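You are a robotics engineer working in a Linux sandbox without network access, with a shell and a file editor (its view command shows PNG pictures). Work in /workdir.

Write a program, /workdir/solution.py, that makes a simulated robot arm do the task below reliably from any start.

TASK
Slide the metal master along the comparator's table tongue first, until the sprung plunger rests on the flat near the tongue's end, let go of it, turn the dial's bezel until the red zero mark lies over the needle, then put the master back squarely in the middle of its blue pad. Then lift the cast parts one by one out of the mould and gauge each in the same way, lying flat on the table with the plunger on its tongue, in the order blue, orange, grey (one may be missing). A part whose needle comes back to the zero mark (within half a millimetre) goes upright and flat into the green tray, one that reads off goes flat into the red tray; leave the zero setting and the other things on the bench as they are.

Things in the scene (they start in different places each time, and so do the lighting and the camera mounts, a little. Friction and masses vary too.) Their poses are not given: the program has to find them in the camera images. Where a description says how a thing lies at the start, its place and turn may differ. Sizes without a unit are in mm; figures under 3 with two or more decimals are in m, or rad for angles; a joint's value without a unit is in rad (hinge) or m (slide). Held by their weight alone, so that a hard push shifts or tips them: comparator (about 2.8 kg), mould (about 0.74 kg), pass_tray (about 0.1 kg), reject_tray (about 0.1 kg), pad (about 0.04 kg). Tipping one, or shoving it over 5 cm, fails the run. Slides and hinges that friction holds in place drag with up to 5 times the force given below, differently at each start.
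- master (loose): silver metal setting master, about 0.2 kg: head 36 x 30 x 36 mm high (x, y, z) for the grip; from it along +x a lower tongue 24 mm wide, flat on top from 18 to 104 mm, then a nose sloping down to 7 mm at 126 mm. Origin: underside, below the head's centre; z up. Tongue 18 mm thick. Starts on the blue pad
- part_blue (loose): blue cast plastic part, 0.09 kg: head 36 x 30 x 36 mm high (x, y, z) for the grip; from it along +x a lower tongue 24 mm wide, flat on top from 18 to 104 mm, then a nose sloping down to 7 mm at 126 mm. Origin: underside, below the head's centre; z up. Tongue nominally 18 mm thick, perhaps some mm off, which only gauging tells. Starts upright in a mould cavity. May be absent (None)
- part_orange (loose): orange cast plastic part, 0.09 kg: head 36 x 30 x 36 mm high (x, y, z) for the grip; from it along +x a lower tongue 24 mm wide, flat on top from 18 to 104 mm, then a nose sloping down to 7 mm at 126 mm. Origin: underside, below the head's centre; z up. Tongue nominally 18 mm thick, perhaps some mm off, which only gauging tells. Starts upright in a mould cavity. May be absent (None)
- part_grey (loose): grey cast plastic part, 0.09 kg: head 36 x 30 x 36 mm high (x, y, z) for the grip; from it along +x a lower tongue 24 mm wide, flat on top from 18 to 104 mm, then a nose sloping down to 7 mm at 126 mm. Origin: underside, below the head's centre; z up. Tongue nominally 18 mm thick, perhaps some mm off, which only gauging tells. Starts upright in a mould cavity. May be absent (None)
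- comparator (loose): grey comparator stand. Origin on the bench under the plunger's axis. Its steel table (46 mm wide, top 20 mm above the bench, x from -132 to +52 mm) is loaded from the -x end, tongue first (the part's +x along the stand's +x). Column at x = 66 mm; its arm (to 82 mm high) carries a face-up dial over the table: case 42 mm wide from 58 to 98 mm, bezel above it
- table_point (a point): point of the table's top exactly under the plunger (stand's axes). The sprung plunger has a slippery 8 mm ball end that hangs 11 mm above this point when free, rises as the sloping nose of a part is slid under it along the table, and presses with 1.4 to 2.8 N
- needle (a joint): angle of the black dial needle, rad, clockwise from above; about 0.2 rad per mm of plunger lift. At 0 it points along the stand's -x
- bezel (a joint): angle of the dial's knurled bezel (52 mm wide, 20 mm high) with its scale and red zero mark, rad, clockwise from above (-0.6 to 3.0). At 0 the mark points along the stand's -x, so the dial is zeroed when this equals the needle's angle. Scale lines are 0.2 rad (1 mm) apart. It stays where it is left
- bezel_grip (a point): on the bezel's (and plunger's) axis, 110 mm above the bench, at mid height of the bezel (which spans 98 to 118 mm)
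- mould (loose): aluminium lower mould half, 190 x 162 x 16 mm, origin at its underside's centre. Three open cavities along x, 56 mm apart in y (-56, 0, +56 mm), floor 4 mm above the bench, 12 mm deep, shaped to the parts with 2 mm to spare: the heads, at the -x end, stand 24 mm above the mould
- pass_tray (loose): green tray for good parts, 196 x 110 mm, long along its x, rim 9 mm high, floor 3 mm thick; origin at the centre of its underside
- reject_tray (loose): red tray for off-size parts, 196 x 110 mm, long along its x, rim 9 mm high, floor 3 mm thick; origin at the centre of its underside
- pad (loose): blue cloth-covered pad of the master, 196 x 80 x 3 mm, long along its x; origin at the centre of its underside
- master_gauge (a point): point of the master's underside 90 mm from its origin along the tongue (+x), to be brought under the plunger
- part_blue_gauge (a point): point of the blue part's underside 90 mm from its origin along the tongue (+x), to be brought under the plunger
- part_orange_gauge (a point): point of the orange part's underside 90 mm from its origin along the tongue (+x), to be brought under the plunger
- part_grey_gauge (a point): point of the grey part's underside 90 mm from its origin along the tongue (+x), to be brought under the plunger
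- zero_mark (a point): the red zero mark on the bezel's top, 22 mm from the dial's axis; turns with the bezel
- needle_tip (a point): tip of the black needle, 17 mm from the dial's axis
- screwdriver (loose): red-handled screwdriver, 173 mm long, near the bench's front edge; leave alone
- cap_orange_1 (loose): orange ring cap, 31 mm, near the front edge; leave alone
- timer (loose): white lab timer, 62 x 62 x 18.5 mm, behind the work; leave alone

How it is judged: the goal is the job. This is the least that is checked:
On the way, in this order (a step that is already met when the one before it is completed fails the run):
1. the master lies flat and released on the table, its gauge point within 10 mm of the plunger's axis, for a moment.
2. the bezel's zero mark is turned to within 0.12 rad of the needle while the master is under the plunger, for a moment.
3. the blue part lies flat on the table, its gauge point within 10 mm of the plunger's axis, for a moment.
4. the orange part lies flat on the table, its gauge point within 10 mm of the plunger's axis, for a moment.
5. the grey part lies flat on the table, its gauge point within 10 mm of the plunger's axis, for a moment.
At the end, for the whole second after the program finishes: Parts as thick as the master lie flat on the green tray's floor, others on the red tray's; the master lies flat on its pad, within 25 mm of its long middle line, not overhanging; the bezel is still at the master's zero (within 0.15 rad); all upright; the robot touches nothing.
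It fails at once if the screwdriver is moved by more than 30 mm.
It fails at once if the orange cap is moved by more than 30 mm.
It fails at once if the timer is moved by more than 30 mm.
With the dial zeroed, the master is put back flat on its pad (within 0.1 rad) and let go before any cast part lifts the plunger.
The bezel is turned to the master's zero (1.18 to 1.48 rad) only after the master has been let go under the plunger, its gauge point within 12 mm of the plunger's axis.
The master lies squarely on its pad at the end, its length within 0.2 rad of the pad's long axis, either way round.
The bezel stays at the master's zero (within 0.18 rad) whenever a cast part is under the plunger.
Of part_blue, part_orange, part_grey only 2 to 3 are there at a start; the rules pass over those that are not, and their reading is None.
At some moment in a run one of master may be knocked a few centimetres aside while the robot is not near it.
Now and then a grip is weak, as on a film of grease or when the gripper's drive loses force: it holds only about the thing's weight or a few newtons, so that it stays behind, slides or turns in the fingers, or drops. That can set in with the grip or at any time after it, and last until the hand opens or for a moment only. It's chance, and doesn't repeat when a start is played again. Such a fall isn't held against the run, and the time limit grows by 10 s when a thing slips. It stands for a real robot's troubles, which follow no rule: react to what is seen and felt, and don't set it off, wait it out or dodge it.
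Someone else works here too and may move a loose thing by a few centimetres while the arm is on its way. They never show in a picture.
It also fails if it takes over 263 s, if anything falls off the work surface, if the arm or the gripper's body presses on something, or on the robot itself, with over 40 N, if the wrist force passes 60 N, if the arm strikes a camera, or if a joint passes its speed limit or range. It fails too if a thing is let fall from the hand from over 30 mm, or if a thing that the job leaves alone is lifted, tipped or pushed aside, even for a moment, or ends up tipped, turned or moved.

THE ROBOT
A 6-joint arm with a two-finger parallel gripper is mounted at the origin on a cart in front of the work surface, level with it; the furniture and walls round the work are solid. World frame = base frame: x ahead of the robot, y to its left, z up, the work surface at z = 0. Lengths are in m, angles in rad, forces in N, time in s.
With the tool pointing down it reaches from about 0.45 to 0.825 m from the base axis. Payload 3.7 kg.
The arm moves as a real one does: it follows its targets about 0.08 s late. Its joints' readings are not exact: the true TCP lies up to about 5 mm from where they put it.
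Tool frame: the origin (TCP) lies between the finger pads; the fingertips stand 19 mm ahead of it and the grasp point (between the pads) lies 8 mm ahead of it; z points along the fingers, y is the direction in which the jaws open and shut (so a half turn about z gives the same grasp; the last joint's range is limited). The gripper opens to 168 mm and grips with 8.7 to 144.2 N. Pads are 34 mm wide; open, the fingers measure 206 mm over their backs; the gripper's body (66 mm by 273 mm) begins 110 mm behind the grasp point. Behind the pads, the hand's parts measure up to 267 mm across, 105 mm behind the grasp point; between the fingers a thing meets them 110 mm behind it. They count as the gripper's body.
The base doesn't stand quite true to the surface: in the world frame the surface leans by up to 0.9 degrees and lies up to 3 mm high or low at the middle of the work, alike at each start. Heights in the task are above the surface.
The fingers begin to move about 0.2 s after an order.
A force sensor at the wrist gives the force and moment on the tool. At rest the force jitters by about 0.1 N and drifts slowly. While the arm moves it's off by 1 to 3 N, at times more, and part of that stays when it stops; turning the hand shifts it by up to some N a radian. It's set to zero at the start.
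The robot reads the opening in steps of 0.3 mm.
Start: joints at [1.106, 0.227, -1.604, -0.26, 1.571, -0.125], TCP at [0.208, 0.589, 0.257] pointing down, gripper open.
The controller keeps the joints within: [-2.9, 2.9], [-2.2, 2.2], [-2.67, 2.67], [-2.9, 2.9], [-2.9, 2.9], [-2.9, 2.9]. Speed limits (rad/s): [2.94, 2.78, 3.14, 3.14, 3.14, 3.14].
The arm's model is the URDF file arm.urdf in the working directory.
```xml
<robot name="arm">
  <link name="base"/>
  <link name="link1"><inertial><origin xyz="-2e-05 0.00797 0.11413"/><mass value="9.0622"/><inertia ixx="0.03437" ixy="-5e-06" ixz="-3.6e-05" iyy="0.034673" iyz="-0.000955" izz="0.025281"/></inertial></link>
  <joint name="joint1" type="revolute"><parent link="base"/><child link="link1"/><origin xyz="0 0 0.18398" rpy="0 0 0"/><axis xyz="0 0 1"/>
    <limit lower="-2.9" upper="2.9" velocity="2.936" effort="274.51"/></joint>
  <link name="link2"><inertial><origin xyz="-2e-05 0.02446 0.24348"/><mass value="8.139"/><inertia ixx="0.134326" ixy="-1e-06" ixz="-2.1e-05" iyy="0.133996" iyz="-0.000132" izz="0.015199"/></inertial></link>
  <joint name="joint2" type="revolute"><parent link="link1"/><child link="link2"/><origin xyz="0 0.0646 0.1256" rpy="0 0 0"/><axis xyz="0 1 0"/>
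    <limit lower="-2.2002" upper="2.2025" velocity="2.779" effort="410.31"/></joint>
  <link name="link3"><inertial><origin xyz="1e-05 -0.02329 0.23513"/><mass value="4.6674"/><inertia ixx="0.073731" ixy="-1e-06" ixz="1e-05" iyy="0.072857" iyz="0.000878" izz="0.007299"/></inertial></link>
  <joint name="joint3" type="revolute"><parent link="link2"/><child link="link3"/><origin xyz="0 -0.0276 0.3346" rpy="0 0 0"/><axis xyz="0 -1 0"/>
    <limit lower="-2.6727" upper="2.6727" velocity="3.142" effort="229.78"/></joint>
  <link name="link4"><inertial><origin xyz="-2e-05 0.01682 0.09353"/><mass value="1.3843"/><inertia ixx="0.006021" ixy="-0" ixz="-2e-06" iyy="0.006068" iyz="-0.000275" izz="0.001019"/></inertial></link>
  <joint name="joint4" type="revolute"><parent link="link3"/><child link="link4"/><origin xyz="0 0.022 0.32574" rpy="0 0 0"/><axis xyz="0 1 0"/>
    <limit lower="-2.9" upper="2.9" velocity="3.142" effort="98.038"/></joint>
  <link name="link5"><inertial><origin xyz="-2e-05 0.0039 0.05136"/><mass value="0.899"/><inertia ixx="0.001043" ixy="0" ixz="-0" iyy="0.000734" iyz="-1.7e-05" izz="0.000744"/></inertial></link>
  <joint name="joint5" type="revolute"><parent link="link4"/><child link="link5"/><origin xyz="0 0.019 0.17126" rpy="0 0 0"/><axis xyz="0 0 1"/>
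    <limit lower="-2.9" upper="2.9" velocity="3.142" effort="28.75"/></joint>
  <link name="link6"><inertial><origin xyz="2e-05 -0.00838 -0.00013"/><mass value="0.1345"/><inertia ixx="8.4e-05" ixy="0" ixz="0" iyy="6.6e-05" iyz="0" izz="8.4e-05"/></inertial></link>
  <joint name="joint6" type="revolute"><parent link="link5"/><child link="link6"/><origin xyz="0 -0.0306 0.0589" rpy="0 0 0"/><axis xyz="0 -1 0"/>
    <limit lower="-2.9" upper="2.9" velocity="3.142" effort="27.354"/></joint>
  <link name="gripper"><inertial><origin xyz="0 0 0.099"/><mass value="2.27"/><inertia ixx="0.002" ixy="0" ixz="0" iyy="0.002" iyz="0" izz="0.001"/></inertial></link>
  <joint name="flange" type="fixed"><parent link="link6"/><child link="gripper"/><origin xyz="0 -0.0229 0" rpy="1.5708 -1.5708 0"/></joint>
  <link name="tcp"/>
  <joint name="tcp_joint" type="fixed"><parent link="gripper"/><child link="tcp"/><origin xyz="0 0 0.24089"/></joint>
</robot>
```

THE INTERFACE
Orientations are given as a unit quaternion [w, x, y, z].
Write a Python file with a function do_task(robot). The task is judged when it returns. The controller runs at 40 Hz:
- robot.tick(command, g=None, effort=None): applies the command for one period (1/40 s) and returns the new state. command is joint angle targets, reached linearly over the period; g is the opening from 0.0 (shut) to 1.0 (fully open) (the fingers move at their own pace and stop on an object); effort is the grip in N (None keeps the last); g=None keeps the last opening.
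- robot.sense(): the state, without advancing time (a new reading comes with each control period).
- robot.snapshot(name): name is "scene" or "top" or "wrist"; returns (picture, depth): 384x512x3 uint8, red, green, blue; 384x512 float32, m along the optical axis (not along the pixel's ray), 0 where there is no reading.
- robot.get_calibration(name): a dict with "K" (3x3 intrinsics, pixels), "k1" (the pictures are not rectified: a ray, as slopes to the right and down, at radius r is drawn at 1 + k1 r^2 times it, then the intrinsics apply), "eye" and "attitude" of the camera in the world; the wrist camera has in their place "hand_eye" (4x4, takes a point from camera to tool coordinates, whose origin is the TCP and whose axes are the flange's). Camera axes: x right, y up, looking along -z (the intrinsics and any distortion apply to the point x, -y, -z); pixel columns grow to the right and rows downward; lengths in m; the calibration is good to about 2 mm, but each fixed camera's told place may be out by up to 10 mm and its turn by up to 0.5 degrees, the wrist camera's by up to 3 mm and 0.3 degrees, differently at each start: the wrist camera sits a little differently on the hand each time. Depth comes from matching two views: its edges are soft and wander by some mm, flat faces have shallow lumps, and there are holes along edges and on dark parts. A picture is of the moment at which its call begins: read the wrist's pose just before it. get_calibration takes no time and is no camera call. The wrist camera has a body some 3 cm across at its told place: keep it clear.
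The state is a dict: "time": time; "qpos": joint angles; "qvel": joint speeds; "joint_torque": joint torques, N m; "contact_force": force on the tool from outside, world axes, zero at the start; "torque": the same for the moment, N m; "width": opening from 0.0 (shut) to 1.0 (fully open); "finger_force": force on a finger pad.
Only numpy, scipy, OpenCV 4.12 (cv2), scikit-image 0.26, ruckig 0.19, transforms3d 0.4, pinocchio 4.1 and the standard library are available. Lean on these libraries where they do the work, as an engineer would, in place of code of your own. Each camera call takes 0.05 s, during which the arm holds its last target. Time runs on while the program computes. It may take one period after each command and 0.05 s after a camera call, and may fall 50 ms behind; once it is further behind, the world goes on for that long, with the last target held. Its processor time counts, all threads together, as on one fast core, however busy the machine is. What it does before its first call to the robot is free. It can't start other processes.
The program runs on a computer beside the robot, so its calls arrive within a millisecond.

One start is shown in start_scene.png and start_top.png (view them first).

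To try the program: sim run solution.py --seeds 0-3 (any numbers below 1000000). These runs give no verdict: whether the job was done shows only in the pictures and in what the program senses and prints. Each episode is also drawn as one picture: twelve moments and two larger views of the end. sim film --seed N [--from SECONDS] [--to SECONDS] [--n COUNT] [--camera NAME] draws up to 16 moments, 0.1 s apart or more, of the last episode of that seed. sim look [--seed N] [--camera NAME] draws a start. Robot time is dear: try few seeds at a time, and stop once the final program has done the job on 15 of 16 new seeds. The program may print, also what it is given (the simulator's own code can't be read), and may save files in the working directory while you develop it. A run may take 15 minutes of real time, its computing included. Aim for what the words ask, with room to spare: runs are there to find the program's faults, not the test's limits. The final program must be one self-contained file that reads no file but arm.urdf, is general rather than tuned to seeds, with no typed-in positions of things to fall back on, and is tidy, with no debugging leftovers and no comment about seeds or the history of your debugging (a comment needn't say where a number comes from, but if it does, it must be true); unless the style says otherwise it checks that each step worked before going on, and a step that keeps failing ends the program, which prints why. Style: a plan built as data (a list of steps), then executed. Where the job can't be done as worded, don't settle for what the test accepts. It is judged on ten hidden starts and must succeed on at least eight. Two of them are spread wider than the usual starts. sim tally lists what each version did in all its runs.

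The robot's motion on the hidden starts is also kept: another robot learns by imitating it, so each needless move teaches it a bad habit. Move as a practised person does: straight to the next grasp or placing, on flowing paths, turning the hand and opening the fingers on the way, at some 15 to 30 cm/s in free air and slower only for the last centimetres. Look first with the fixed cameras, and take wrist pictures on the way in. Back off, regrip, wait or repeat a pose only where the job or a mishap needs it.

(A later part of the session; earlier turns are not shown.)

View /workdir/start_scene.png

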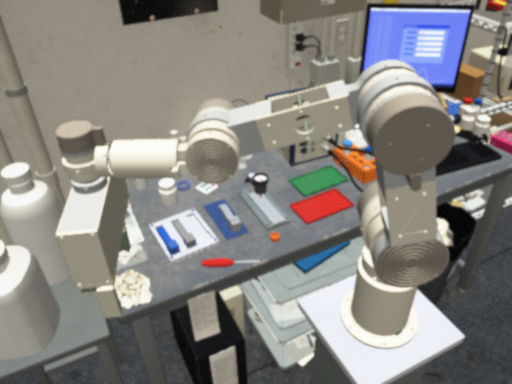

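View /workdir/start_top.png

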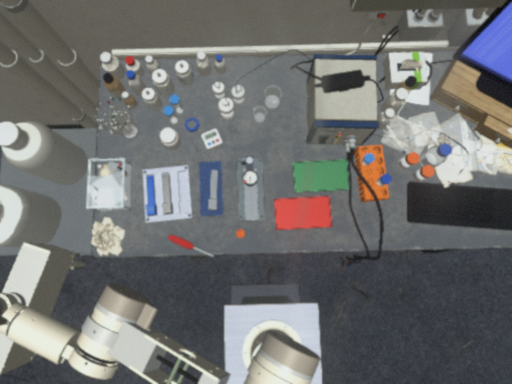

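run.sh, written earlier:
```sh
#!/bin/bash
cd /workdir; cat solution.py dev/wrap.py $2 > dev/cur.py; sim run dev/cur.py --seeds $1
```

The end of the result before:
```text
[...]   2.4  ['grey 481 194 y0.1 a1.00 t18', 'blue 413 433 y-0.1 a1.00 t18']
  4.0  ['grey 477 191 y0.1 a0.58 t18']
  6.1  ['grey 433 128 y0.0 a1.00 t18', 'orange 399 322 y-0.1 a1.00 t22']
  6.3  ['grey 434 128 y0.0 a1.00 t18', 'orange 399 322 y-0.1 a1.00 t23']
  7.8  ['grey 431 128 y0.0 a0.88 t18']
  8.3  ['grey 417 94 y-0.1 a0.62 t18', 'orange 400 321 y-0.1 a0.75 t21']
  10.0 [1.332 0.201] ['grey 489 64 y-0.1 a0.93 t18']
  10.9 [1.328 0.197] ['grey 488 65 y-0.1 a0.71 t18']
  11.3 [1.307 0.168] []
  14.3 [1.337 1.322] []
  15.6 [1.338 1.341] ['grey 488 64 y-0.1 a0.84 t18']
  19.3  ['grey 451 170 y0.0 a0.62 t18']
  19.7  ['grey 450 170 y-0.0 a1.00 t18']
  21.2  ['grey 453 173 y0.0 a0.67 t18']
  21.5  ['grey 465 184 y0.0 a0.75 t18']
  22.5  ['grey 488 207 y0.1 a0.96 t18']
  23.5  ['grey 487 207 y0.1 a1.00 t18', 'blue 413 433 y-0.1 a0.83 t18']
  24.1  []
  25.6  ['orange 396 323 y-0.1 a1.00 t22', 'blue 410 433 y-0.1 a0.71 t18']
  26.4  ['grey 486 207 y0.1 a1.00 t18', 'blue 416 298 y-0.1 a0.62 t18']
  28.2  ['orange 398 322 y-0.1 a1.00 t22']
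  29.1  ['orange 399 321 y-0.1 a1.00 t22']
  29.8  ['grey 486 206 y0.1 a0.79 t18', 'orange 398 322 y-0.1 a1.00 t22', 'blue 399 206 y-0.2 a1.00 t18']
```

```bash
cd /workdir && dev/run.sh 12,14 dev/drop.py 2>&1 | tail -120
```

```text
seed 12: ran (33.07 s, 0.88 s of it while the program computed)
  peaks (forces smoothed over 0.04 s; joint_speed as a share of its limit): {'wrist_N': 6.48, 'joint_speed': 0.32}; upsets: ['master knocked at 13.0 s']
  printed:
      4.91   INJECT master [0.396 0.014 0.073] [0.459 0.104 0.078]
      5.13 gauge master: the grip gave way
     13.03 gauge master: master is nowhere to be seen lying upright
     19.15 gauge master: master is nowhere to be seen lying upright
     25.32 gauge master: master is nowhere to be seen lying upright
     31.60 gauge master: master is nowhere to be seen lying upright
     31.60 stopping: gauge master failed 5 times
    log 3109_778
    {'master': 17.9, 'blue': 18.0, 'orange': 18.0, 'grey': 18.0}
    hold min agree 0.95 max dev [ 0.7  0.7  0.3  0.   0.  10.6]
seed 14: stopped at 60.33 s: the arm or the gripper's body pressed on something with over 40 N (gripper body/arm wrist3 on potentiostat_c1) (60.33 s, 0.68 s of it while the program computed)
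  peaks (forces smoothed over 0.04 s; joint_speed as a share of its limit): {'wrist_N': 47.71, 'joint_speed': 0.68}; upsets: ['master knocked at 29.2 s']
  printed:
      3.68 gauge master: the grip gave way
      3.88   INJECT master [0.474 0.194 0.046] [0.474 0.195 0.045]
     11.83 dial zeroed at 1.32 rad, needle at 1.32 rad
     14.16 stow master: the grip gave way
     15.01   INJECT None [0.539 0.062 0.059] [0.539 0.062 0.059]
     15.23 stow master: the grip gave way
     21.08   INJECT blue [0.476 0.06  0.073] [0.433 0.3   0.095]
     21.31 gauge blue: the grip gave way
     27.51 blue reads -0.09 mm: green tray
     29.16   INJECT blue [ 0.472 -0.134  0.062] [0.475 0.013 0.076]
     29.38 stow blue: the grip gave way
     43.62 gauge orange: orange is not where it should be
     46.17   INJECT orange [0.476 0.058 0.073] [0.445 0.299 0.098]
     46.39 gauge orange: the grip gave way
     48.12   grip orange [-1.571  0.026  0.     0.043]
     55.68 orange reads +3.99 mm: red tray
     59.33   INJECT orange [ 0.551 -0.117  0.064] [ 0.524 -0.058  0.068]
     59.56 stow orange: the grip gave way
     59.81   hold [  0.98  -6.74  -0.29 -13.56   0.14  32.86   8.61]
seed 12 drawn, picture: /workdir/pics/film_55_12.png
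seed 14 drawn, picture: /workdir/pics/film_55_14.png
2 run
```

View /workdir/pics/film_55_14.png

View /workdir/pics/film_55_12.png

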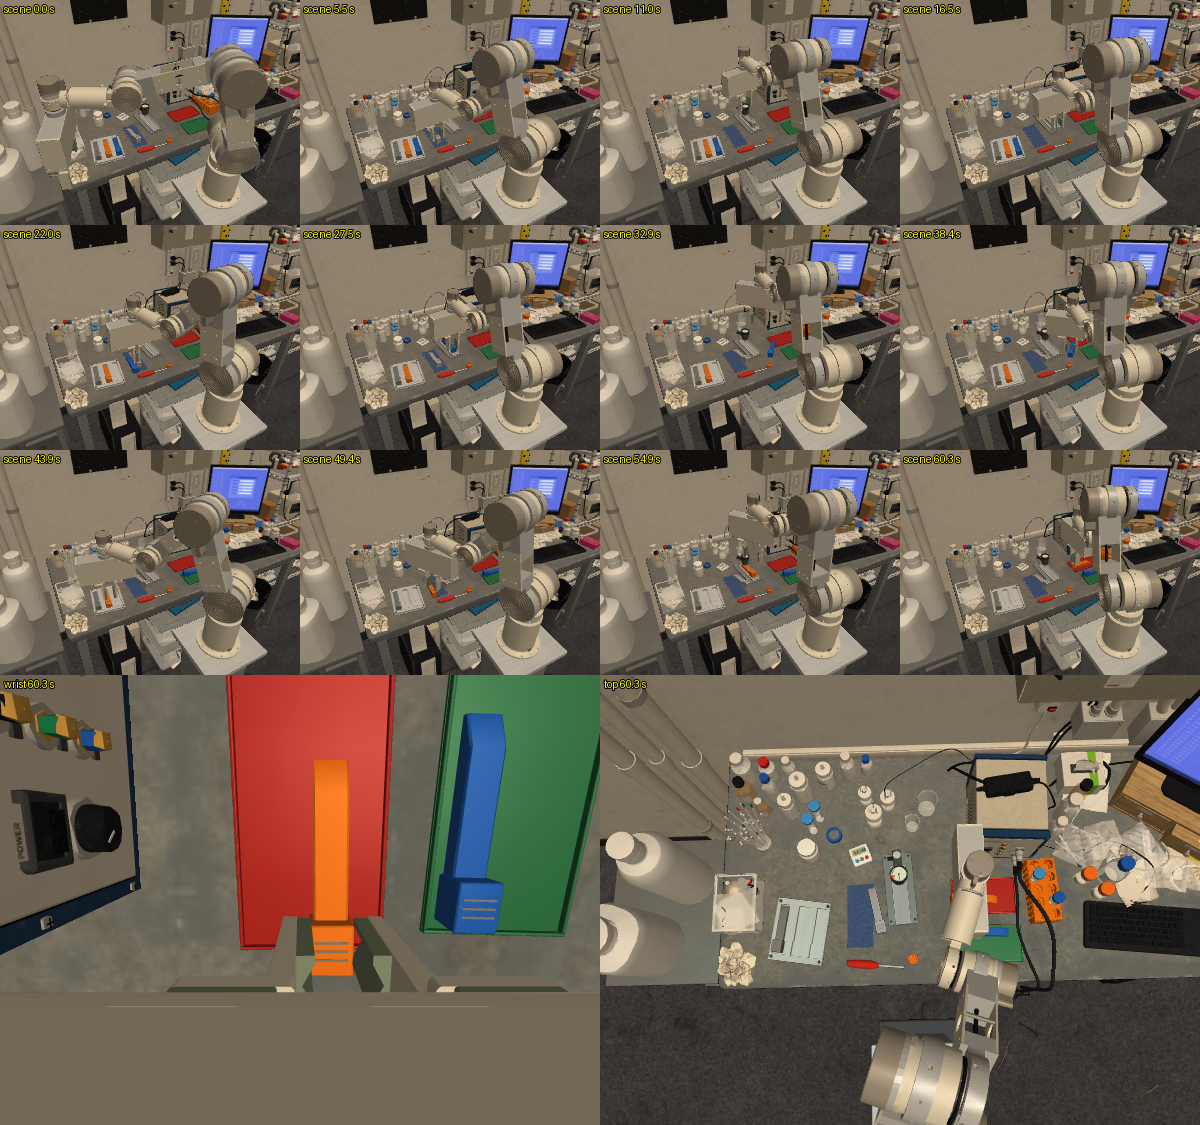

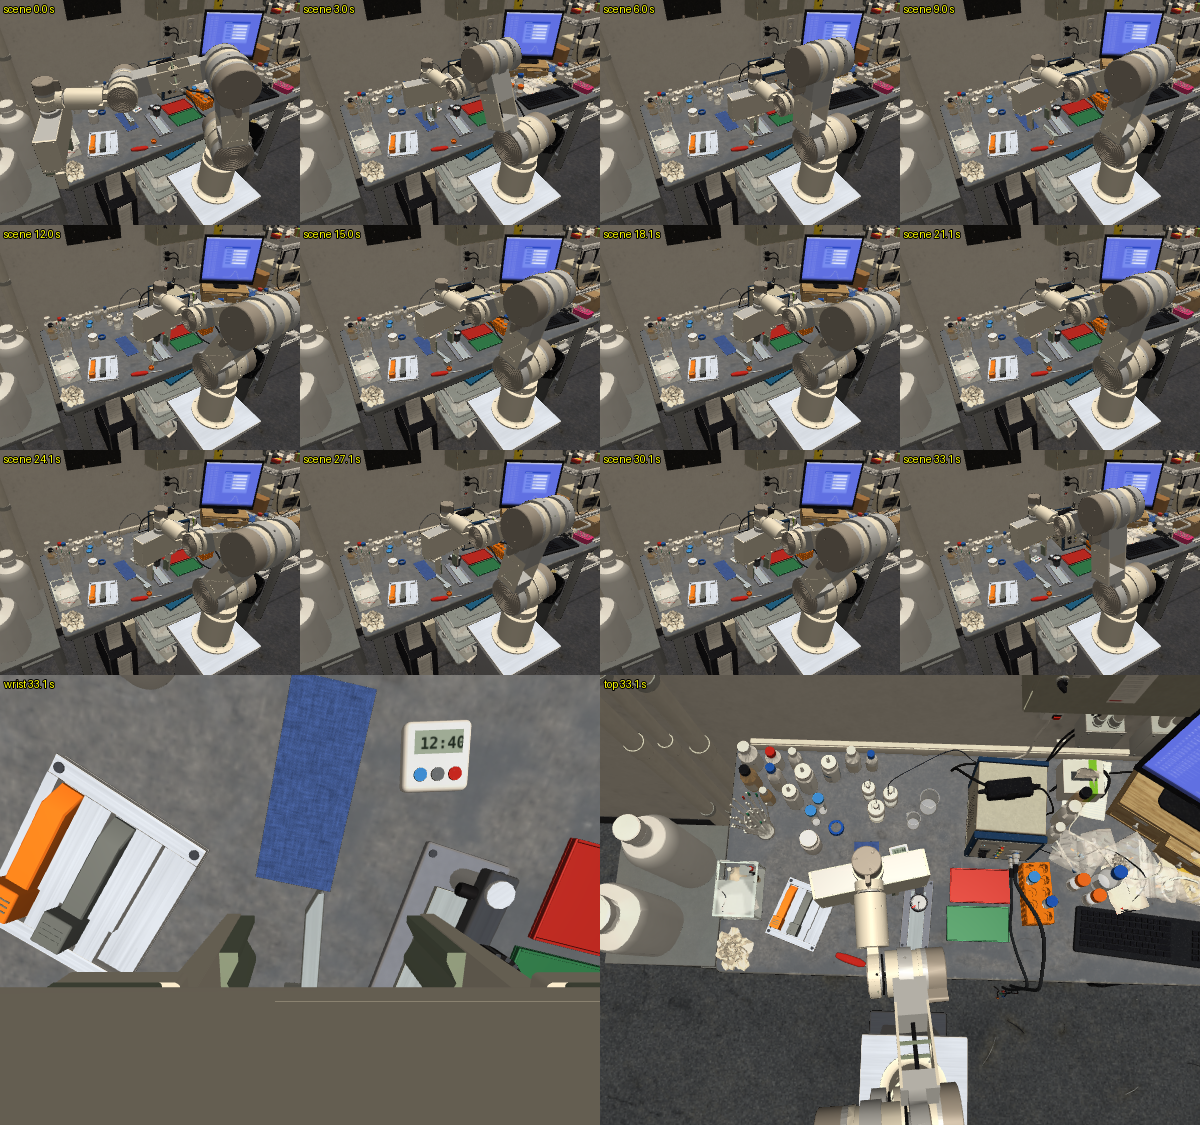

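```bash
cd /workdir && cat dev/ld.py dev/pl.py dev/sv.py; ls data | head -80; sim film --seed 14 --from 58.6 --to 60.3 --n 12 --camera wrist
```

```text
import sys;sys.path.insert(0,'.');sys.path.insert(0,'dev')
from sv import *
def load(k):
    d=pickle.load(open('data/r_%s.pkl'%k,'rb'));d['pics']=sum((pickle.load(open('data/r_%s_p%d.pkl'%(k,i//30),'rb')) for i in range(0,d['npics'],30)),[]);return d
import sys;sys.path.insert(0,'.');sys.path.insert(0,'dev')
from sv import *
for f in sorted(glob.glob('data/p0_*')):
    j=Job(Fake(pickle.load(open(f,'rb'))));j.survey(None);sc=j.scene;r='%s '%sc.poses['comparator'][:2,3]
    t=time.process_time();g,_=j.choose('master',[j.on_table()],via=[j.short_of_plunger(LEAST_GAP)]);r+='M%+.0f/%.2f '%(g.turn/1.57,g.lean)
    j.arm.goal=to_vector(j.on_table()@Grip(0,.016).hand);tm=0
    for home in ('green tray','red tray'):
        j.homes={};r+='| %s '%sc.poses[home][:2,3]
        for n in CAST_PARTS:sc.poses[n]=frame(.5,.35)
        for n in CAST_PARTS:
            j.homes[n]=home;sc.poses[n]=j.on_table();t=time.process_time()
            try:g,p=j.choose(n,[sc.poses[home]@p for p in j.places(n)],[j.short_of_plunger(LEAST_GAP)])
            except Mishap: r+='FAIL        ';break
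            tm=max(tm,time.process_time()-t)
            o=Obstacles(sc,n);sc.poses[n]=p;r+='g%+.0f y%+.0f r%+2.0f  '%(g.turn/1.57,yaw_of(p)/1.57,1e3*min(.009,o.room(p@g.hand,g.span+.007),o.room_for_part(p)))
    print(r,'%.3f'%tm)
import sys;sys.path.insert(0,'.')
import solution as S, pickle, glob, time, numpy as np, cv2
from solution import *
np.set_printoptions(precision=3,suppress=True,linewidth=200)
class Fake:
    def __init__(s,d):s.d=d
    def sense(s):return s.d['state']
    def snapshot(s,n):return s.d[n]
    def get_calibration(s,n):return s.d[n+'_cal']
if __name__=='__main__':
  ims=[]
  lf=S.locate_fixture
  def L(v,n,*a):
    r=lf(v,n,*a);ag.append('%.2f'%r[1]);return r
  S.locate_fixture=L
  for f in sorted(glob.glob('data/p0_*')):
    d=pickle.load(open(f,'rb'));t=time.process_time();ag=[]
    j=Job(Fake(d))
    try:j.survey(None)
    except Mishap as e:print(e,ag);continue
    sc=j.scene;print('%.2f'%(time.process_time()-t),' '.join(ag),sorted(sc.holders),sc.poses['comparator'][:2,3],round(sc.front_edge,3),len(sc.clutter))
    v=View(*d['top'],j.top_lens,sc.eye);im=cv2.resize(d['top'][0],None,fx=2,fy=2,interpolation=cv2.INTER_CUBIC)
    for n,T in sc.poses.items():
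        for face in FACES.get(n,ROUGH_PART):
            for u in v.lens.project(apply(inv(v.pose)@T,np.c_[face.edge[:,:2],np.full(len(face.edge),face.top)])): im[int(u[1]*2+1),int(u[0]*2+1)]=(255,255,0) if n in FACES else (255,0,255)
    ims.append(im[270:510,250:730,::-1])
  while len(ims)%4:ims.append(0*ims[0])
  cv2.imwrite('o.png',np.vstack([np.hstack(ims[i:i+4]) for i in range(0,len(ims),4)]))
a
d11.7.png
d12.4.png
d12.7.png
d15.1.png
p0_1799219655167.pkl
p0_1799219655251.pkl
p0_1799219655310.pkl
p0_1799219655331.pkl
p0_1799219658980.pkl
p0_1799219658983.pkl
p0_1799219659041.pkl
p0_1799219659069.pkl
p0_1799219796791.pkl
p0_1799219796914.pkl
p0_1799219796981.pkl
p0_1799219797030.pkl
p0_1799219801860.pkl
p0_1799219802090.pkl
p0_1799219802166.pkl
p0_1799219802203.pkl
p0_1799219806731.pkl
p0_1799219806900.pkl
p0_1799219807173.pkl
p0_1799219807291.pkl
p0_1799219811802.pkl
p0_1799219812157.pkl
p0_1799219812465.pkl
p0_1799219812532.pkl
p0_1799219816873.pkl
p0_1799219817599.pkl
p0_1799219817669.pkl
p0_1799219817972.pkl
p0_1799219822293.pkl
p0_1799219822637.pkl
p0_1799219822773.pkl
p0_1799219822779.pkl
p1.pkl
r_3065_836.pkl
r_3065_836_p0.pkl
r_3069_844.pkl
r_3069_844_p0.pkl
r_3109_778.pkl
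r_3109_778_p0.pkl
r_3109_778_p1.pkl
r_3109_778_p2.pkl
r_3325_719.pkl
r_3325_719_p0.pkl
picture: /workdir/pics/part_1_14.png
```

View /workdir/pics/part_1_14.png

```bash
cd /workdir && cat > dev/t2.py <<'E'
from ld import *
d=load('3069_844')
print([p[0] for p in d['pics'][:4]])
dd=dict(state=d['pics'][0][1],wrist=d['pics'][0][2],top=d['pics'][1][2],wrist_cal=d['cal']['wrist'],top_cal=d['cal']['top'])
j=Job(Fake(dd));j.survey(None);sc=j.scene
n,s,p,_=d['pics'][2];h=hand_pose(s['qpos']);v=View(*p,j.wrist_lens,h@FLIP@j.hand_eye).find_bench(sc.bench,.015)
o=sc.poses['red tray'].copy();sc.register(v);print(sc.registered,(sc.poses['red tray']-o)[:3,3])
for k,v in sc.poses.items():print(k,v[:3,3],yaw_of(v), d['poses'][k][:3,3])
c=sc.clutter;c=c[(c[:,0]>.6)&(c[:,0]<.8)&(c[:,1]<0)&(c[:,1]>-.25)]
im=np.zeros((500,400,3),np.uint8)
for x,y,z in c: cv2.circle(im,(int((x-.6)*2000),int(-y*2000)),2,(int(z*1100),255-int(z*1100),0),-1)
im2=np.zeros((500,400,3),np.uint8)
for x,y,z in c: cv2.circle(im2,(int((x-.6)*2000),int(499-z*2000)),1,(255,int(-y*1000),0),-1)
cv2.imwrite('o.png',np.hstack([im,im2]))
O=Obstacles(sc)
for x in (.53,.54,.55,.56,.57):print(x,[round(O.room(frame(x,y,.045,-1.57),.04)*1e3) for y in (-.08,-.1,-.12)])
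E
python -W ignore dev/t2.py
```

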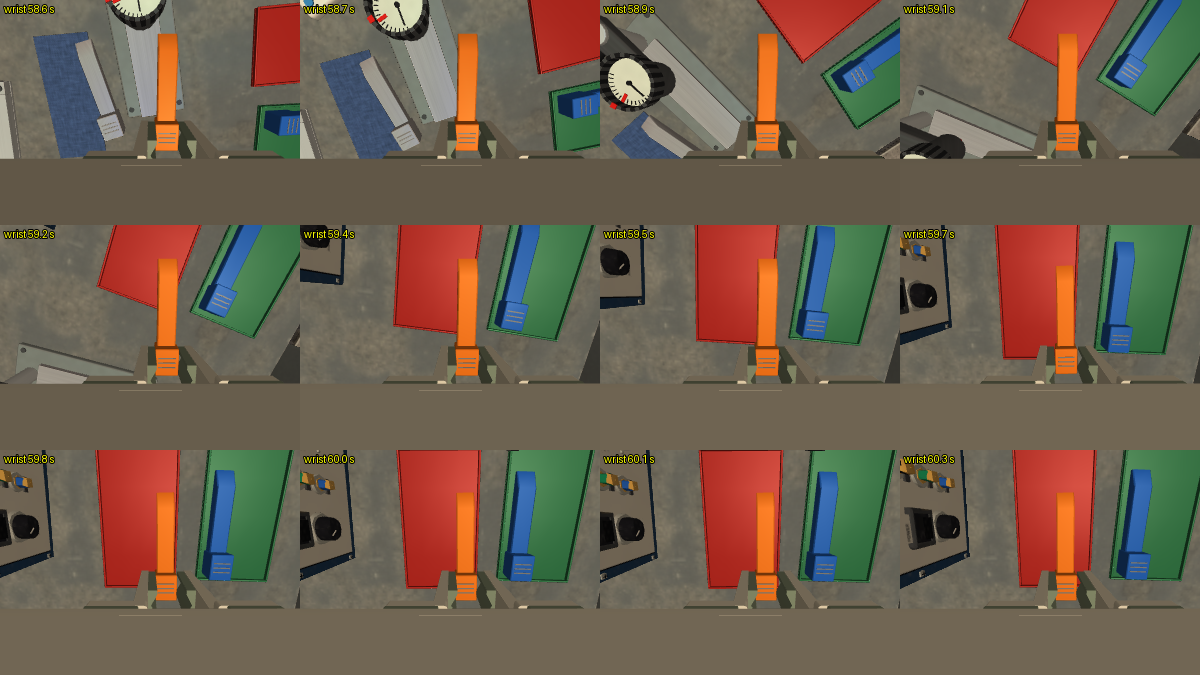

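```text
['wrist', 'top', 'wrist', 'wrist']
True [ 0.    -0.009  0.002]
comparator [0.632 0.066 0.   ] 0.0751567809131513 [0.633 0.068 0.003]
mould [ 0.485  0.372 -0.001] -0.12116276787239487 [0.488 0.374 0.   ]
pad [ 0.529  0.188 -0.   ] 0.0014499171566095725 [0.532 0.189 0.002]
green tray [ 0.438 -0.202  0.003] -1.6008853707162003 [ 0.439 -0.2    0.005]
red tray [ 0.582 -0.19   0.002] -1.5640967450899872 [ 0.582 -0.186  0.005]
blue [0.425 0.323 0.004] -0.12116276787239487 [ 0.543 -0.093 -0.003]
orange [0.431 0.379 0.003] -0.12116276787239487 [0.434 0.381 0.004]
grey [0.438 0.434 0.003] -0.12116276787239487 [0.444 0.436 0.004]
master [0.472 0.19  0.003] 0.11492166544522309 [0.479 0.189 0.005]
0.53 [82, 67, 54]
0.54 [76, 61, 49]
0.55 [29, 14, 10]
0.56 [24, 7, 0]
0.57 [22, 2, -10]
```

View /workdir/o.png

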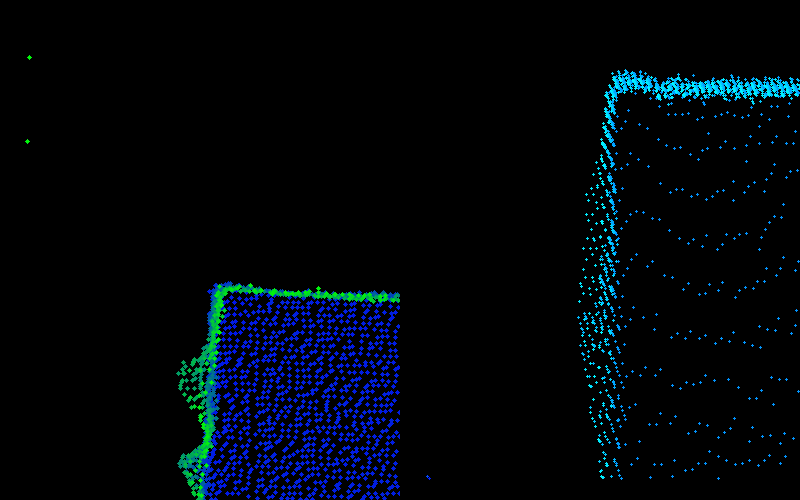

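```bash
cd /workdir && cat >> dev/t2.py <<'E'
im=cv2.imread('pics/film_55_14.png')[675:,:600];cv2.imwrite('o.png',cv2.resize(im,None,fx=2,fy=2,interpolation=cv2.INTER_CUBIC))
cam=frame(z=.064)@FLIP@j.hand_eye;print(cam)
def P(u,v,z):
    r=cam[:3,:3]@j.wrist_lens.rays[int(v/1.172),int(u/1.172)];return cam[:3,3]+r*(z-cam[2,3])/r[2]
for u,v,z in [(138,210,.003),(240,273,.012),(227,2,.012),(394,2,.012),(421,258,.012),(566,261,.012),(127,2,.003),(2,280,.05),(2,280,.08),(2,280,.1)]:print(u,v,P(u,v,z))
E
python -W ignore dev/t2.py | tail -15
```

View /workdir/o.png

```text
0.57 [22, 2, -10]
[[-0.001  0.971  0.238  0.082]
 [-1.    -0.001 -0.     0.021]
 [-0.    -0.238  0.971  0.266]
 [ 0.     0.     0.     1.   ]]
138 210 [0.032 0.145 0.003]
240 273 [-0.015  0.068  0.012]
227 2 [0.168 0.068 0.012]
394 2 [ 0.168 -0.038  0.012]
421 258 [-0.004 -0.07   0.012]
566 261 [-0.005 -0.177  0.012]
127 2 [0.171 0.135 0.003]
2 280 [-0.005  0.214  0.05 ]
2 280 [0.007 0.187 0.08 ]
2 280 [0.015 0.169 0.1  ]
```

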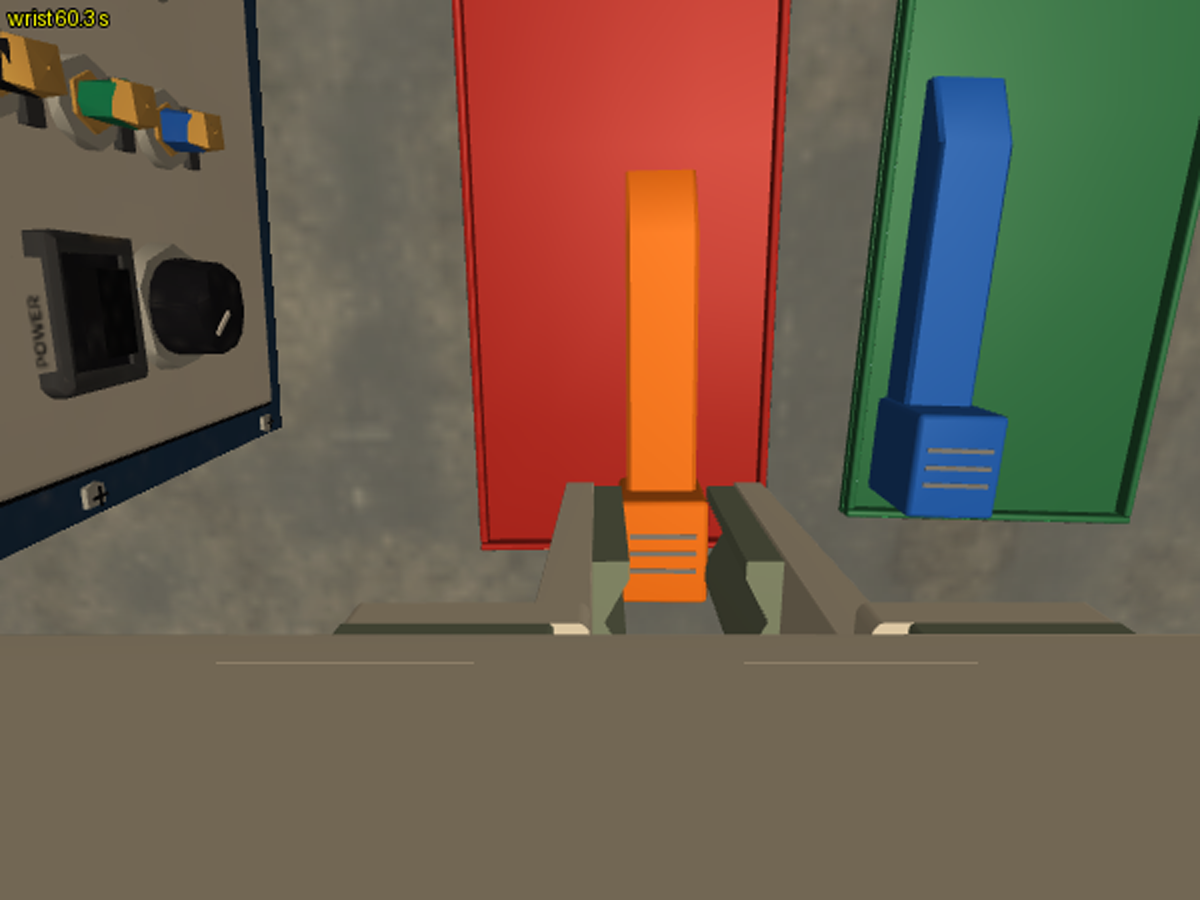

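```bash
cd /workdir && cat > dev/e.py <<'E'
from ed import Ed
with Ed() as rep:
    rep.between("        self.things, self.clutter = np.vstack","        self.parts =",'''        self.things = np.vstack([scene.solids(without), scene.dial()])
        self.low, self.tall = scene.low_clutter(), scene.tall_clutter()
''')
    rep('''        return min(clearance(hand, boxes, self.things), clearance(hand, boxes, self.clutter) - 8 * MM)
''','''        return min(clearance(hand, boxes, self.things), clearance(hand, boxes, self.low) - LOW_MARGIN,
                   clearance(hand, boxes, self.tall) - TALL_MARGIN)
''')
    rep('''    def dial(self):
''','''    def low_clutter(self):
        return self.clutter[self.clutter[:, 2] <= 0.1]

    def tall_clutter(self):
        return self.clutter[self.clutter[:, 2] > 0.1]

    def dial(self):
''')
    rep('''HEADROOM = 12''','''LOW_MARGIN, TALL_MARGIN = 8 * MM, 26 * MM     # kept from clutter, whose place is only roughly known
HEADROOM = 12''')
    rep("(scene.clutter, 16 * MM)]","(scene.clutter, 16 * MM), (scene.tall_clutter(), TALL_MARGIN)]")
E
python dev/e.py; sed -i 's/^for f in sorted/S.TALL_MARGIN=float(sys.argv[1])*1e-3\nfor f in sorted/' dev/pl.py; for m in 8 26; do python -W ignore dev/pl.py $m; echo; done
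```

```text
[ 0.644 -0.034] M-1/0.00 | [ 0.543 -0.209] g+0 y-1 r+9  g+1 y-1 r+7  g+1 y-1 r+2  | [ 0.416 -0.232] g+0 y-1 r+9  g+0 y-1 r+9  g+0 y+1 r+4   0.397
[0.556 0.054] M+0/0.00 | [ 0.603 -0.143] g+0 y-1 r+9  g+0 y-1 r+9  g+1 y-1 r+2  | [ 0.443 -0.184] g+0 y-1 r+9  g+0 y-1 r+9  g+0 y+1 r+2   0.413
[0.6   0.101] M+0/0.00 | [ 0.393 -0.222] g+0 y-1 r+9  g+0 y-1 r+9  g+0 y+1 r+4  | [ 0.59  -0.129] g+0 y-1 r+9  g+0 y-1 r+9  g+1 y-1 r+2   0.391
[ 0.582 -0.025] M+0/0.00 | [ 0.528 -0.218] g+0 y-1 r+9  g+1 y-1 r+4  g+1 y-1 r+2  | [ 0.397 -0.219] g+0 y-1 r+9  g+0 y-1 r+9  g+0 y+1 r+5   0.380
[0.62  0.075] M+0/0.00 | [ 0.575 -0.12 ] g+0 y-1 r+4  g+0 y-1 r+9  g+1 y-1 r+2  | [ 0.42  -0.152] g+0 y-1 r+9  g+0 y-1 r+9  g+0 y+1 r+2   0.377
[ 0.626 -0.009] M+0/0.00 | [ 0.402 -0.197] g+0 y-1 r+9  g+0 y-1 r+9  g+0 y+1 r+2  | [ 0.526 -0.197] g+0 y-1 r+3  g+0 y-1 r+9  g+1 y-1 r+2   0.449
[0.59  0.053] M+0/0.00 | [ 0.589 -0.17 ] g+0 y-1 r+9  g+0 y-1 r+7  g+1 y-1 r+2  | [ 0.428 -0.217] g+0 y-1 r+9  g+0 y-1 r+9  g+0 y+1 r+2   0.431
[0.668 0.081] M+0/0.00 | [ 0.435 -0.165] g+0 y-1 r+9  g+0 y-1 r+9  g+0 y+1 r+2  | [ 0.592 -0.094] g+0 y-1 r+5  g+0 y-1 r+9  g-1 y+1 r+4   0.424
[0.567 0.052] M+0/0.00 | [ 0.43 -0.2 ] g+0 y-1 r+9  g+0 y-1 r+9  g+0 y+1 r+2  | [ 0.612 -0.126] g+0 y-1 r+9  g+0 y-1 r+9  g+1 y-1 r+2   0.443
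[0.573 0.05 ] M+0/0.00 | [ 0.406 -0.118] g+0 y-1 r+9  g+0 y+1 r+9  g+1 y-1 r+2  | [ 0.535 -0.128] g+0 y-1 r+9  g+0 y-1 r+9  g+0 y+1 r+2   0.279
[0.673 0.042] M+0/0.00 | [ 0.53  -0.169] g+0 y-1 r+7  g+0 y-1 r+9  g+0 y+1 r+5  | [ 0.403 -0.176] g+0 y-1 r+9  g+0 y+1 r+9  g-1 y+1 r+2   0.358
[0.635 0.024] M+0/0.00 | [ 0.601 -0.157] g+0 y-1 r+9  g+0 y-1 r+9  g-1 y+1 r+3  | [ 0.432 -0.154] g+0 y-1 r+9  g+0 y-1 r+9  g+0 y+1 r+2   0.390
[0.65  0.083] M+0/0.00 | [ 0.49  -0.086] g+0 y-1 r+9  g+0 y-1 r+9  g+0 y+1 r+2  | [ 0.612 -0.095] g+0 y-1 r+9  g+0 y-1 r+9  g+1 y-1 r+2   0.341
[ 0.624 -0.002] M+0/0.00 | [ 0.418 -0.17 ] g+0 y-1 r+2  g+0 y-1 r+9  g+0 y+1 r+2  | [ 0.588 -0.181] g+0 y-1 r+6  g+1 y-1 r+9  g+1 y-1 r+2   0.440
[0.633 0.075] M+0/0.00 | [ 0.438 -0.193] g+0 y-1 r+9  g+0 y-1 r+4  g+0 y+1 r+2  | [ 0.582 -0.182] g+0 y-1 r+8  g+1 y-1 r+9  g+1 y-1 r+2   0.414
[0.539 0.007] M+0/0.00 | [ 0.492 -0.182] g+0 y-1 r+9  g+0 y-1 r+9  g+1 y-1 r+2  | [ 0.613 -0.192] g+1 y-1 r+9  g+1 y-1 r+6  FAIL         0.401
[ 0.62  -0.027] M-1/0.00 | [ 0.381 -0.228] g+0 y-1 r+9  g+0 y+1 r+7  g+1 y-1 r+2  | [ 0.589 -0.21 ] g+1 y-1 r+9  g+1 y-1 r+3  g+1 y-1 r+2   0.469
[ 0.626 -0.029] M+0/0.00 | [ 0.4   -0.215] g+0 y-1 r+9  g+0 y-1 r+9  g+0 y+1 r+5  | [ 0.523 -0.199] g+0 y-1 r+9  g+1 y-1 r+8  g+1 y-1 r+2   0.447
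[0.57  0.063] M+0/0.00 | [ 0.393 -0.234] g+0 y-1 r+9  g+0 y-1 r+9  g+0 y+1 r+4  | [ 0.593 -0.141] g+0 y-1 r+9  g+0 y-1 r+9  g+1 y-1 r+2   0.410
[0.579 0.125] M+0/0.00 | [ 0.482 -0.11 ] g+0 y-1 r+9  g+0 y-1 r+3  g+0 y+1 r+2  | [ 0.641 -0.112] g+0 y-1 r+9  g+0 y-1 r+6  g+1 y-1 r+2   0.434
[ 0.633 -0.011] M+0/0.00 | [ 0.405 -0.231] g+0 y-1 r+9  g+0 y-1 r+9  g+0 y+1 r+4  | [ 0.54  -0.202] g+0 y-1 r+9  g+1 y-1 r+4  g+1 y-1 r+2   0.360
[ 0.554 -0.012] M-1/0.00 | [ 0.513 -0.195] g+0 y-1 r+9  g+0 y-1 r+9  g+0 y+1 r+2  | [ 0.388 -0.19 ] g+0 y-1 r+9  g+0 y+1 r+9  g+1 y-1 r+2   0.286
[0.632 0.067] M+0/0.00 | [ 0.443 -0.109] g+0 y-1 r+9  g+0 y-1 r+9  g+0 y+1 r+2  | [ 0.621 -0.142] g+0 y-1 r+9  g+0 y-1 r+7  g-1 y+1 r+3   0.420
[0.596 0.066] M+0/0.00 | [ 0.488 -0.175] g+0 y-1 r+9  g+0 y-1 r+9  g+0 y+1 r+2  | [ 0.625 -0.143] g+0 y-1 r+9  g+0 y-1 r+9  g+1 y-1 r+2   0.417
[0.586 0.025] M+0/0.00 | [ 0.536 -0.154] g+0 y-1 r+7  g+0 y-1 r+4  g+0 y+1 r+3  | [ 0.392 -0.186] g+0 y-1 r+9  g+0 y+1 r+9  g-1 y+1 r+2   0.324
[0.612 0.06 ] M+0/0.00 | [ 0.385 -0.215] g+0 y-1 r+9  g+0 y-1 r+9  g+0 y+1 r+4  | [ 0.583 -0.124] g+0 y-1 r+9  g+0 y-1 r+9  g+1 y-1 r+2   0.444
[0.627 0.085] M+0/0.00 | [ 0.588 -0.14 ] g+0 y-1 r+9  g+0 y-1 r+9  g+1 y-1 r+2  | [ 0.458 -0.185] g+0 y-1 r+9  g+0 y-1 r+9  g+0 y+1 r+5   0.439
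[0.612 0.095] M+0/0.00 | [ 0.399 -0.17 ] g+0 y-1 r+9  g+0 y+1 r+9  g+1 y-1 r+2  | [ 0.639 -0.169] g+0 y-1 r+3  g+0 y-1 r+2  g+1 y-1 r+2   0.428
[0.648 0.078] M+0/0.00 | [ 0.476 -0.109] g+0 y-1 r+9  g+0 y-1 r+9  g+0 y+1 r+2  | [ 0.628 -0.163] g+1 y-1 r+9  g+1 y-1 r+9  FAIL         0.375
[0.639 0.077] M+0/0.00 | [ 0.427 -0.113] g+0 y-1 r+9  g+0 y-1 r+9  g+0 y+1 r+2  | [ 0.633 -0.164] g+0 y-1 r+3  g+0 y-1 r+3  g+1 y-1 r+2   0.421
[0.555 0.056] M+0/0.00 | [ 0.607 -0.115] g+0 y-1 r+9  g+0 y-1 r+5  g-1 y+1 r+2  | [ 0.386 -0.216] g+0 y-1 r+9  g+0 y+1 r+9  g+1 y-1 r+2   0.372
[0.672 0.013] M+0/0.00 | [ 0.492 -0.155] g+0 y-1 r+9  g+0 y-1 r+9  g+0 y+1 r+2  | [ 0.619 -0.157] g+0 y-1 r+8  g+0 y-1 r+8  g+1 y-1 r+2   0.454

[ 0.644 -0.034] M-1/0.00 | [ 0.543 -0.209] g+0 y-1 r+9  g-1 y-1 r-2  FAIL        | [ 0.416 -0.232] g+0 y-1 r+9  g+0 y-1 r+9  g+1 y-1 r+2   0.510
[0.556 0.054] M+0/0.00 | [ 0.603 -0.143] g+0 y-1 r+9  g+0 y-1 r+9  g+1 y-1 r+2  | [ 0.443 -0.184] g+0 y-1 r+9  g+0 y-1 r+9  g+0 y+1 r+2   0.410
[0.6   0.101] M+0/0.00 | [ 0.393 -0.222] g+0 y-1 r+9  g+0 y-1 r+9  g+1 y-1 r+2  | [ 0.59  -0.129] g+0 y-1 r+9  g+0 y-1 r+9  g+1 y-1 r+2   0.377
[ 0.582 -0.025] M+0/0.00 | [ 0.528 -0.218] g+0 y-1 r+9  FAIL        | [ 0.397 -0.219] g+0 y-1 r+9  g+0 y-1 r+9  g+0 y+1 r+5   0.316
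[0.62  0.075] M+0/0.00 | [ 0.575 -0.12 ] g+0 y-1 r+4  g+0 y-1 r+9  g+1 y-1 r+2  | [ 0.42  -0.152] g+0 y-1 r+9  g+0 y-1 r+9  g+0 y+1 r+2   0.417
[ 0.626 -0.009] M+0/0.00 | [ 0.402 -0.197] g+0 y-1 r+9  g+0 y-1 r+9  g+0 y+1 r+2  | [ 0.526 -0.197] g+0 y-1 r+9  g+1 y-1 r+3  g+1 y-1 r+2   0.425
[0.59  0.053] M+0/0.00 | [ 0.589 -0.17 ] g+1 y-1 r+9  g+1 y-1 r+9  g+1 y-1 r+2  | [ 0.428 -0.217] g+0 y-1 r+9  g+0 y-1 r+9  g+0 y+1 r+4   0.428
[0.668 0.081] M+0/0.00 | [ 0.435 -0.165] g+0 y-1 r+9  g+0 y-1 r+9  g+0 y+1 r+2  | [ 0.592 -0.094] g+0 y-1 r+5  g+0 y-1 r+9  g+1 y-1 r+2   0.363
[0.567 0.052] M+0/0.00 | [ 0.43 -0.2 ] g+0 y-1 r+9  g+0 y-1 r+9  g+0 y+1 r+4  | [ 0.612 -0.126] g+0 y-1 r+9  g+1 y-1 r+2  FAIL         0.359
[0.573 0.05 ] M+0/0.00 | [ 0.406 -0.118] g+0 y-1 r+9  g+0 y+1 r+9  g+1 y-1 r+2  | [ 0.535 -0.128] g+0 y-1 r+9  g+0 y-1 r+9  g+0 y+1 r+2   0.293
[0.673 0.042] M+0/0.00 | [ 0.53  -0.169] g+0 y-1 r+9  g+1 y-1 r+9  g+0 y+1 r+4  | [ 0.403 -0.176] g+0 y-1 r+9  g+0 y+1 r+9  g+1 y-1 r+2   0.346
[0.635 0.024] M+0/0.00 | [ 0.601 -0.157] g+0 y-1 r+3  g+0 y-1 r+2  g+1 y-1 r+2  | [ 0.432 -0.154] g+0 y-1 r+9  g+0 y-1 r+9  g+0 y+1 r+2   0.420
[0.65  0.083] M+0/0.00 | [ 0.49  -0.086] g+0 y-1 r+9  g+0 y-1 r+9  g+0 y+1 r+2  | [ 0.612 -0.095] g+0 y-1 r+9  g+0 y-1 r+9  g+1 y-1 r+2   0.390
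[ 0.624 -0.002] M+0/0.00 | [ 0.418 -0.17 ] g+0 y-1 r+2  g+0 y-1 r+9  g+0 y+1 r+2  | [ 0.588 -0.181] g+1 y-1 r+9  g+1 y-1 r+2  g+1 y-1 r+1   0.413
[0.633 0.075] M+0/0.00 | [ 0.438 -0.193] g+0 y-1 r+9  g+0 y-1 r+4  g+0 y+1 r+3  | [ 0.582 -0.182] g+1 y-1 r+7  g+1 y-1 r-3  FAIL         0.354
[0.539 0.007] M+0/0.00 | [ 0.492 -0.182] g+0 y-1 r+9  g+0 y-1 r+9  g+1 y-1 r+2  | [ 0.613 -0.192] g+1 y-1 r-4  FAIL         0.365
[ 0.62  -0.027] M-1/0.00 | [ 0.381 -0.228] g+0 y-1 r+9  g+0 y-1 r+9  g+0 y+1 r+4  | [ 0.589 -0.21 ] FAIL         0.287
[ 0.626 -0.029] M+0/0.00 | [ 0.4   -0.215] g+0 y-1 r+9  g+0 y-1 r+9  g+0 y+1 r+2  | [ 0.523 -0.199] g+0 y-1 r+9  g+1 y-1 r-3  FAIL         0.389
[0.57  0.063] M+0/0.00 | [ 0.393 -0.234] g+0 y-1 r+9  g+0 y-1 r+9  g-1 y+1 r+3  | [ 0.593 -0.141] g+0 y-1 r+9  g+0 y-1 r+4  g+1 y-1 r+2   0.355
[0.579 0.125] M+0/0.00 | [ 0.482 -0.11 ] g+0 y-1 r+9  g+0 y-1 r+3  g+0 y+1 r+2  | [ 0.641 -0.112] g+0 y-1 r+9  g+1 y-1 r+2  FAIL         0.348
[ 0.633 -0.011] M+0/0.00 | [ 0.405 -0.231] g+0 y-1 r+9  g+0 y-1 r+9  g+1 y-1 r+2  | [ 0.54  -0.202] g+0 y-1 r+9  FAIL         0.396
[ 0.554 -0.012] M-1/0.00 | [ 0.513 -0.195] g+0 y-1 r+9  g+1 y-1 r+9  g+1 y-1 r+2  | [ 0.388 -0.19 ] g+0 y-1 r+9  g+0 y+1 r+9  g+1 y-1 r+2   0.439
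[0.632 0.067] M+0/0.00 | [ 0.443 -0.109] g+0 y-1 r+9  g+0 y-1 r+9  g+0 y+1 r+2  | [ 0.621 -0.142] g+0 y-1 r+9  g+1 y-1 r+2  FAIL         0.365
[0.596 0.066] M+0/0.00 | [ 0.488 -0.175] g+0 y-1 r+9  g+0 y-1 r+9  g+0 y+1 r+2  | [ 0.625 -0.143] g+0 y-1 r+9  g+1 y-1 r+2  FAIL         0.324
[0.586 0.025] M+0/0.00 | [ 0.536 -0.154] g+0 y-1 r+7  g+1 y-1 r+9  g+1 y-1 r+2  | [ 0.392 -0.186] g+0 y-1 r+9  g+0 y+1 r+5  g+1 y-1 r+2   0.406
[0.612 0.06 ] M+0/0.00 | [ 0.385 -0.215] g+0 y-1 r+9  g+0 y-1 r+9  g+0 y+1 r+2  | [ 0.583 -0.124] g+0 y-1 r+9  g+0 y-1 r+9  g+1 y-1 r+2   0.396
[0.627 0.085] M+0/0.00 | [ 0.588 -0.14 ] g+0 y-1 r+9  g+0 y-1 r+9  g+1 y-1 r+2  | [ 0.458 -0.185] g+0 y-1 r+9  g+0 y-1 r+9  g+0 y+1 r+2   0.399
[0.612 0.095] M+0/0.00 | [ 0.399 -0.17 ] g+0 y-1 r+9  g+0 y+1 r+9  g+1 y-1 r+2  | [ 0.639 -0.169] g+1 y-1 r+9  g+1 y-1 r-2  FAIL         0.393
[0.648 0.078] M+0/0.00 | [ 0.476 -0.109] g+0 y-1 r+9  g+0 y-1 r+9  g+0 y+1 r+2  | [ 0.628 -0.163] g+1 y-1 r+9  g+1 y-1 r+2  FAIL         0.417
[0.639 0.077] M+0/0.00 | [ 0.427 -0.113] g+0 y-1 r+9  g+0 y-1 r+9  g+0 y+1 r+2  | [ 0.633 -0.164] g+1 y-1 r+9  g+1 y-1 r+2  FAIL         0.404
[0.555 0.056] M+0/0.00 | [ 0.607 -0.115] g+0 y-1 r+9  g+0 y-1 r+3  g+1 y-1 r+2  | [ 0.386 -0.216] g+0 y-1 r+9  g+0 y-1 r+9  g+0 y+1 r+4   0.343
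[0.672 0.013] M+0/0.00 | [ 0.492 -0.155] g+0 y-1 r+9  g+0 y-1 r+9  g+0 y+1 r+2  | [ 0.619 -0.157] g+1 y-1 r+9  g+1 y-1 r+2  FAIL         0.331
```

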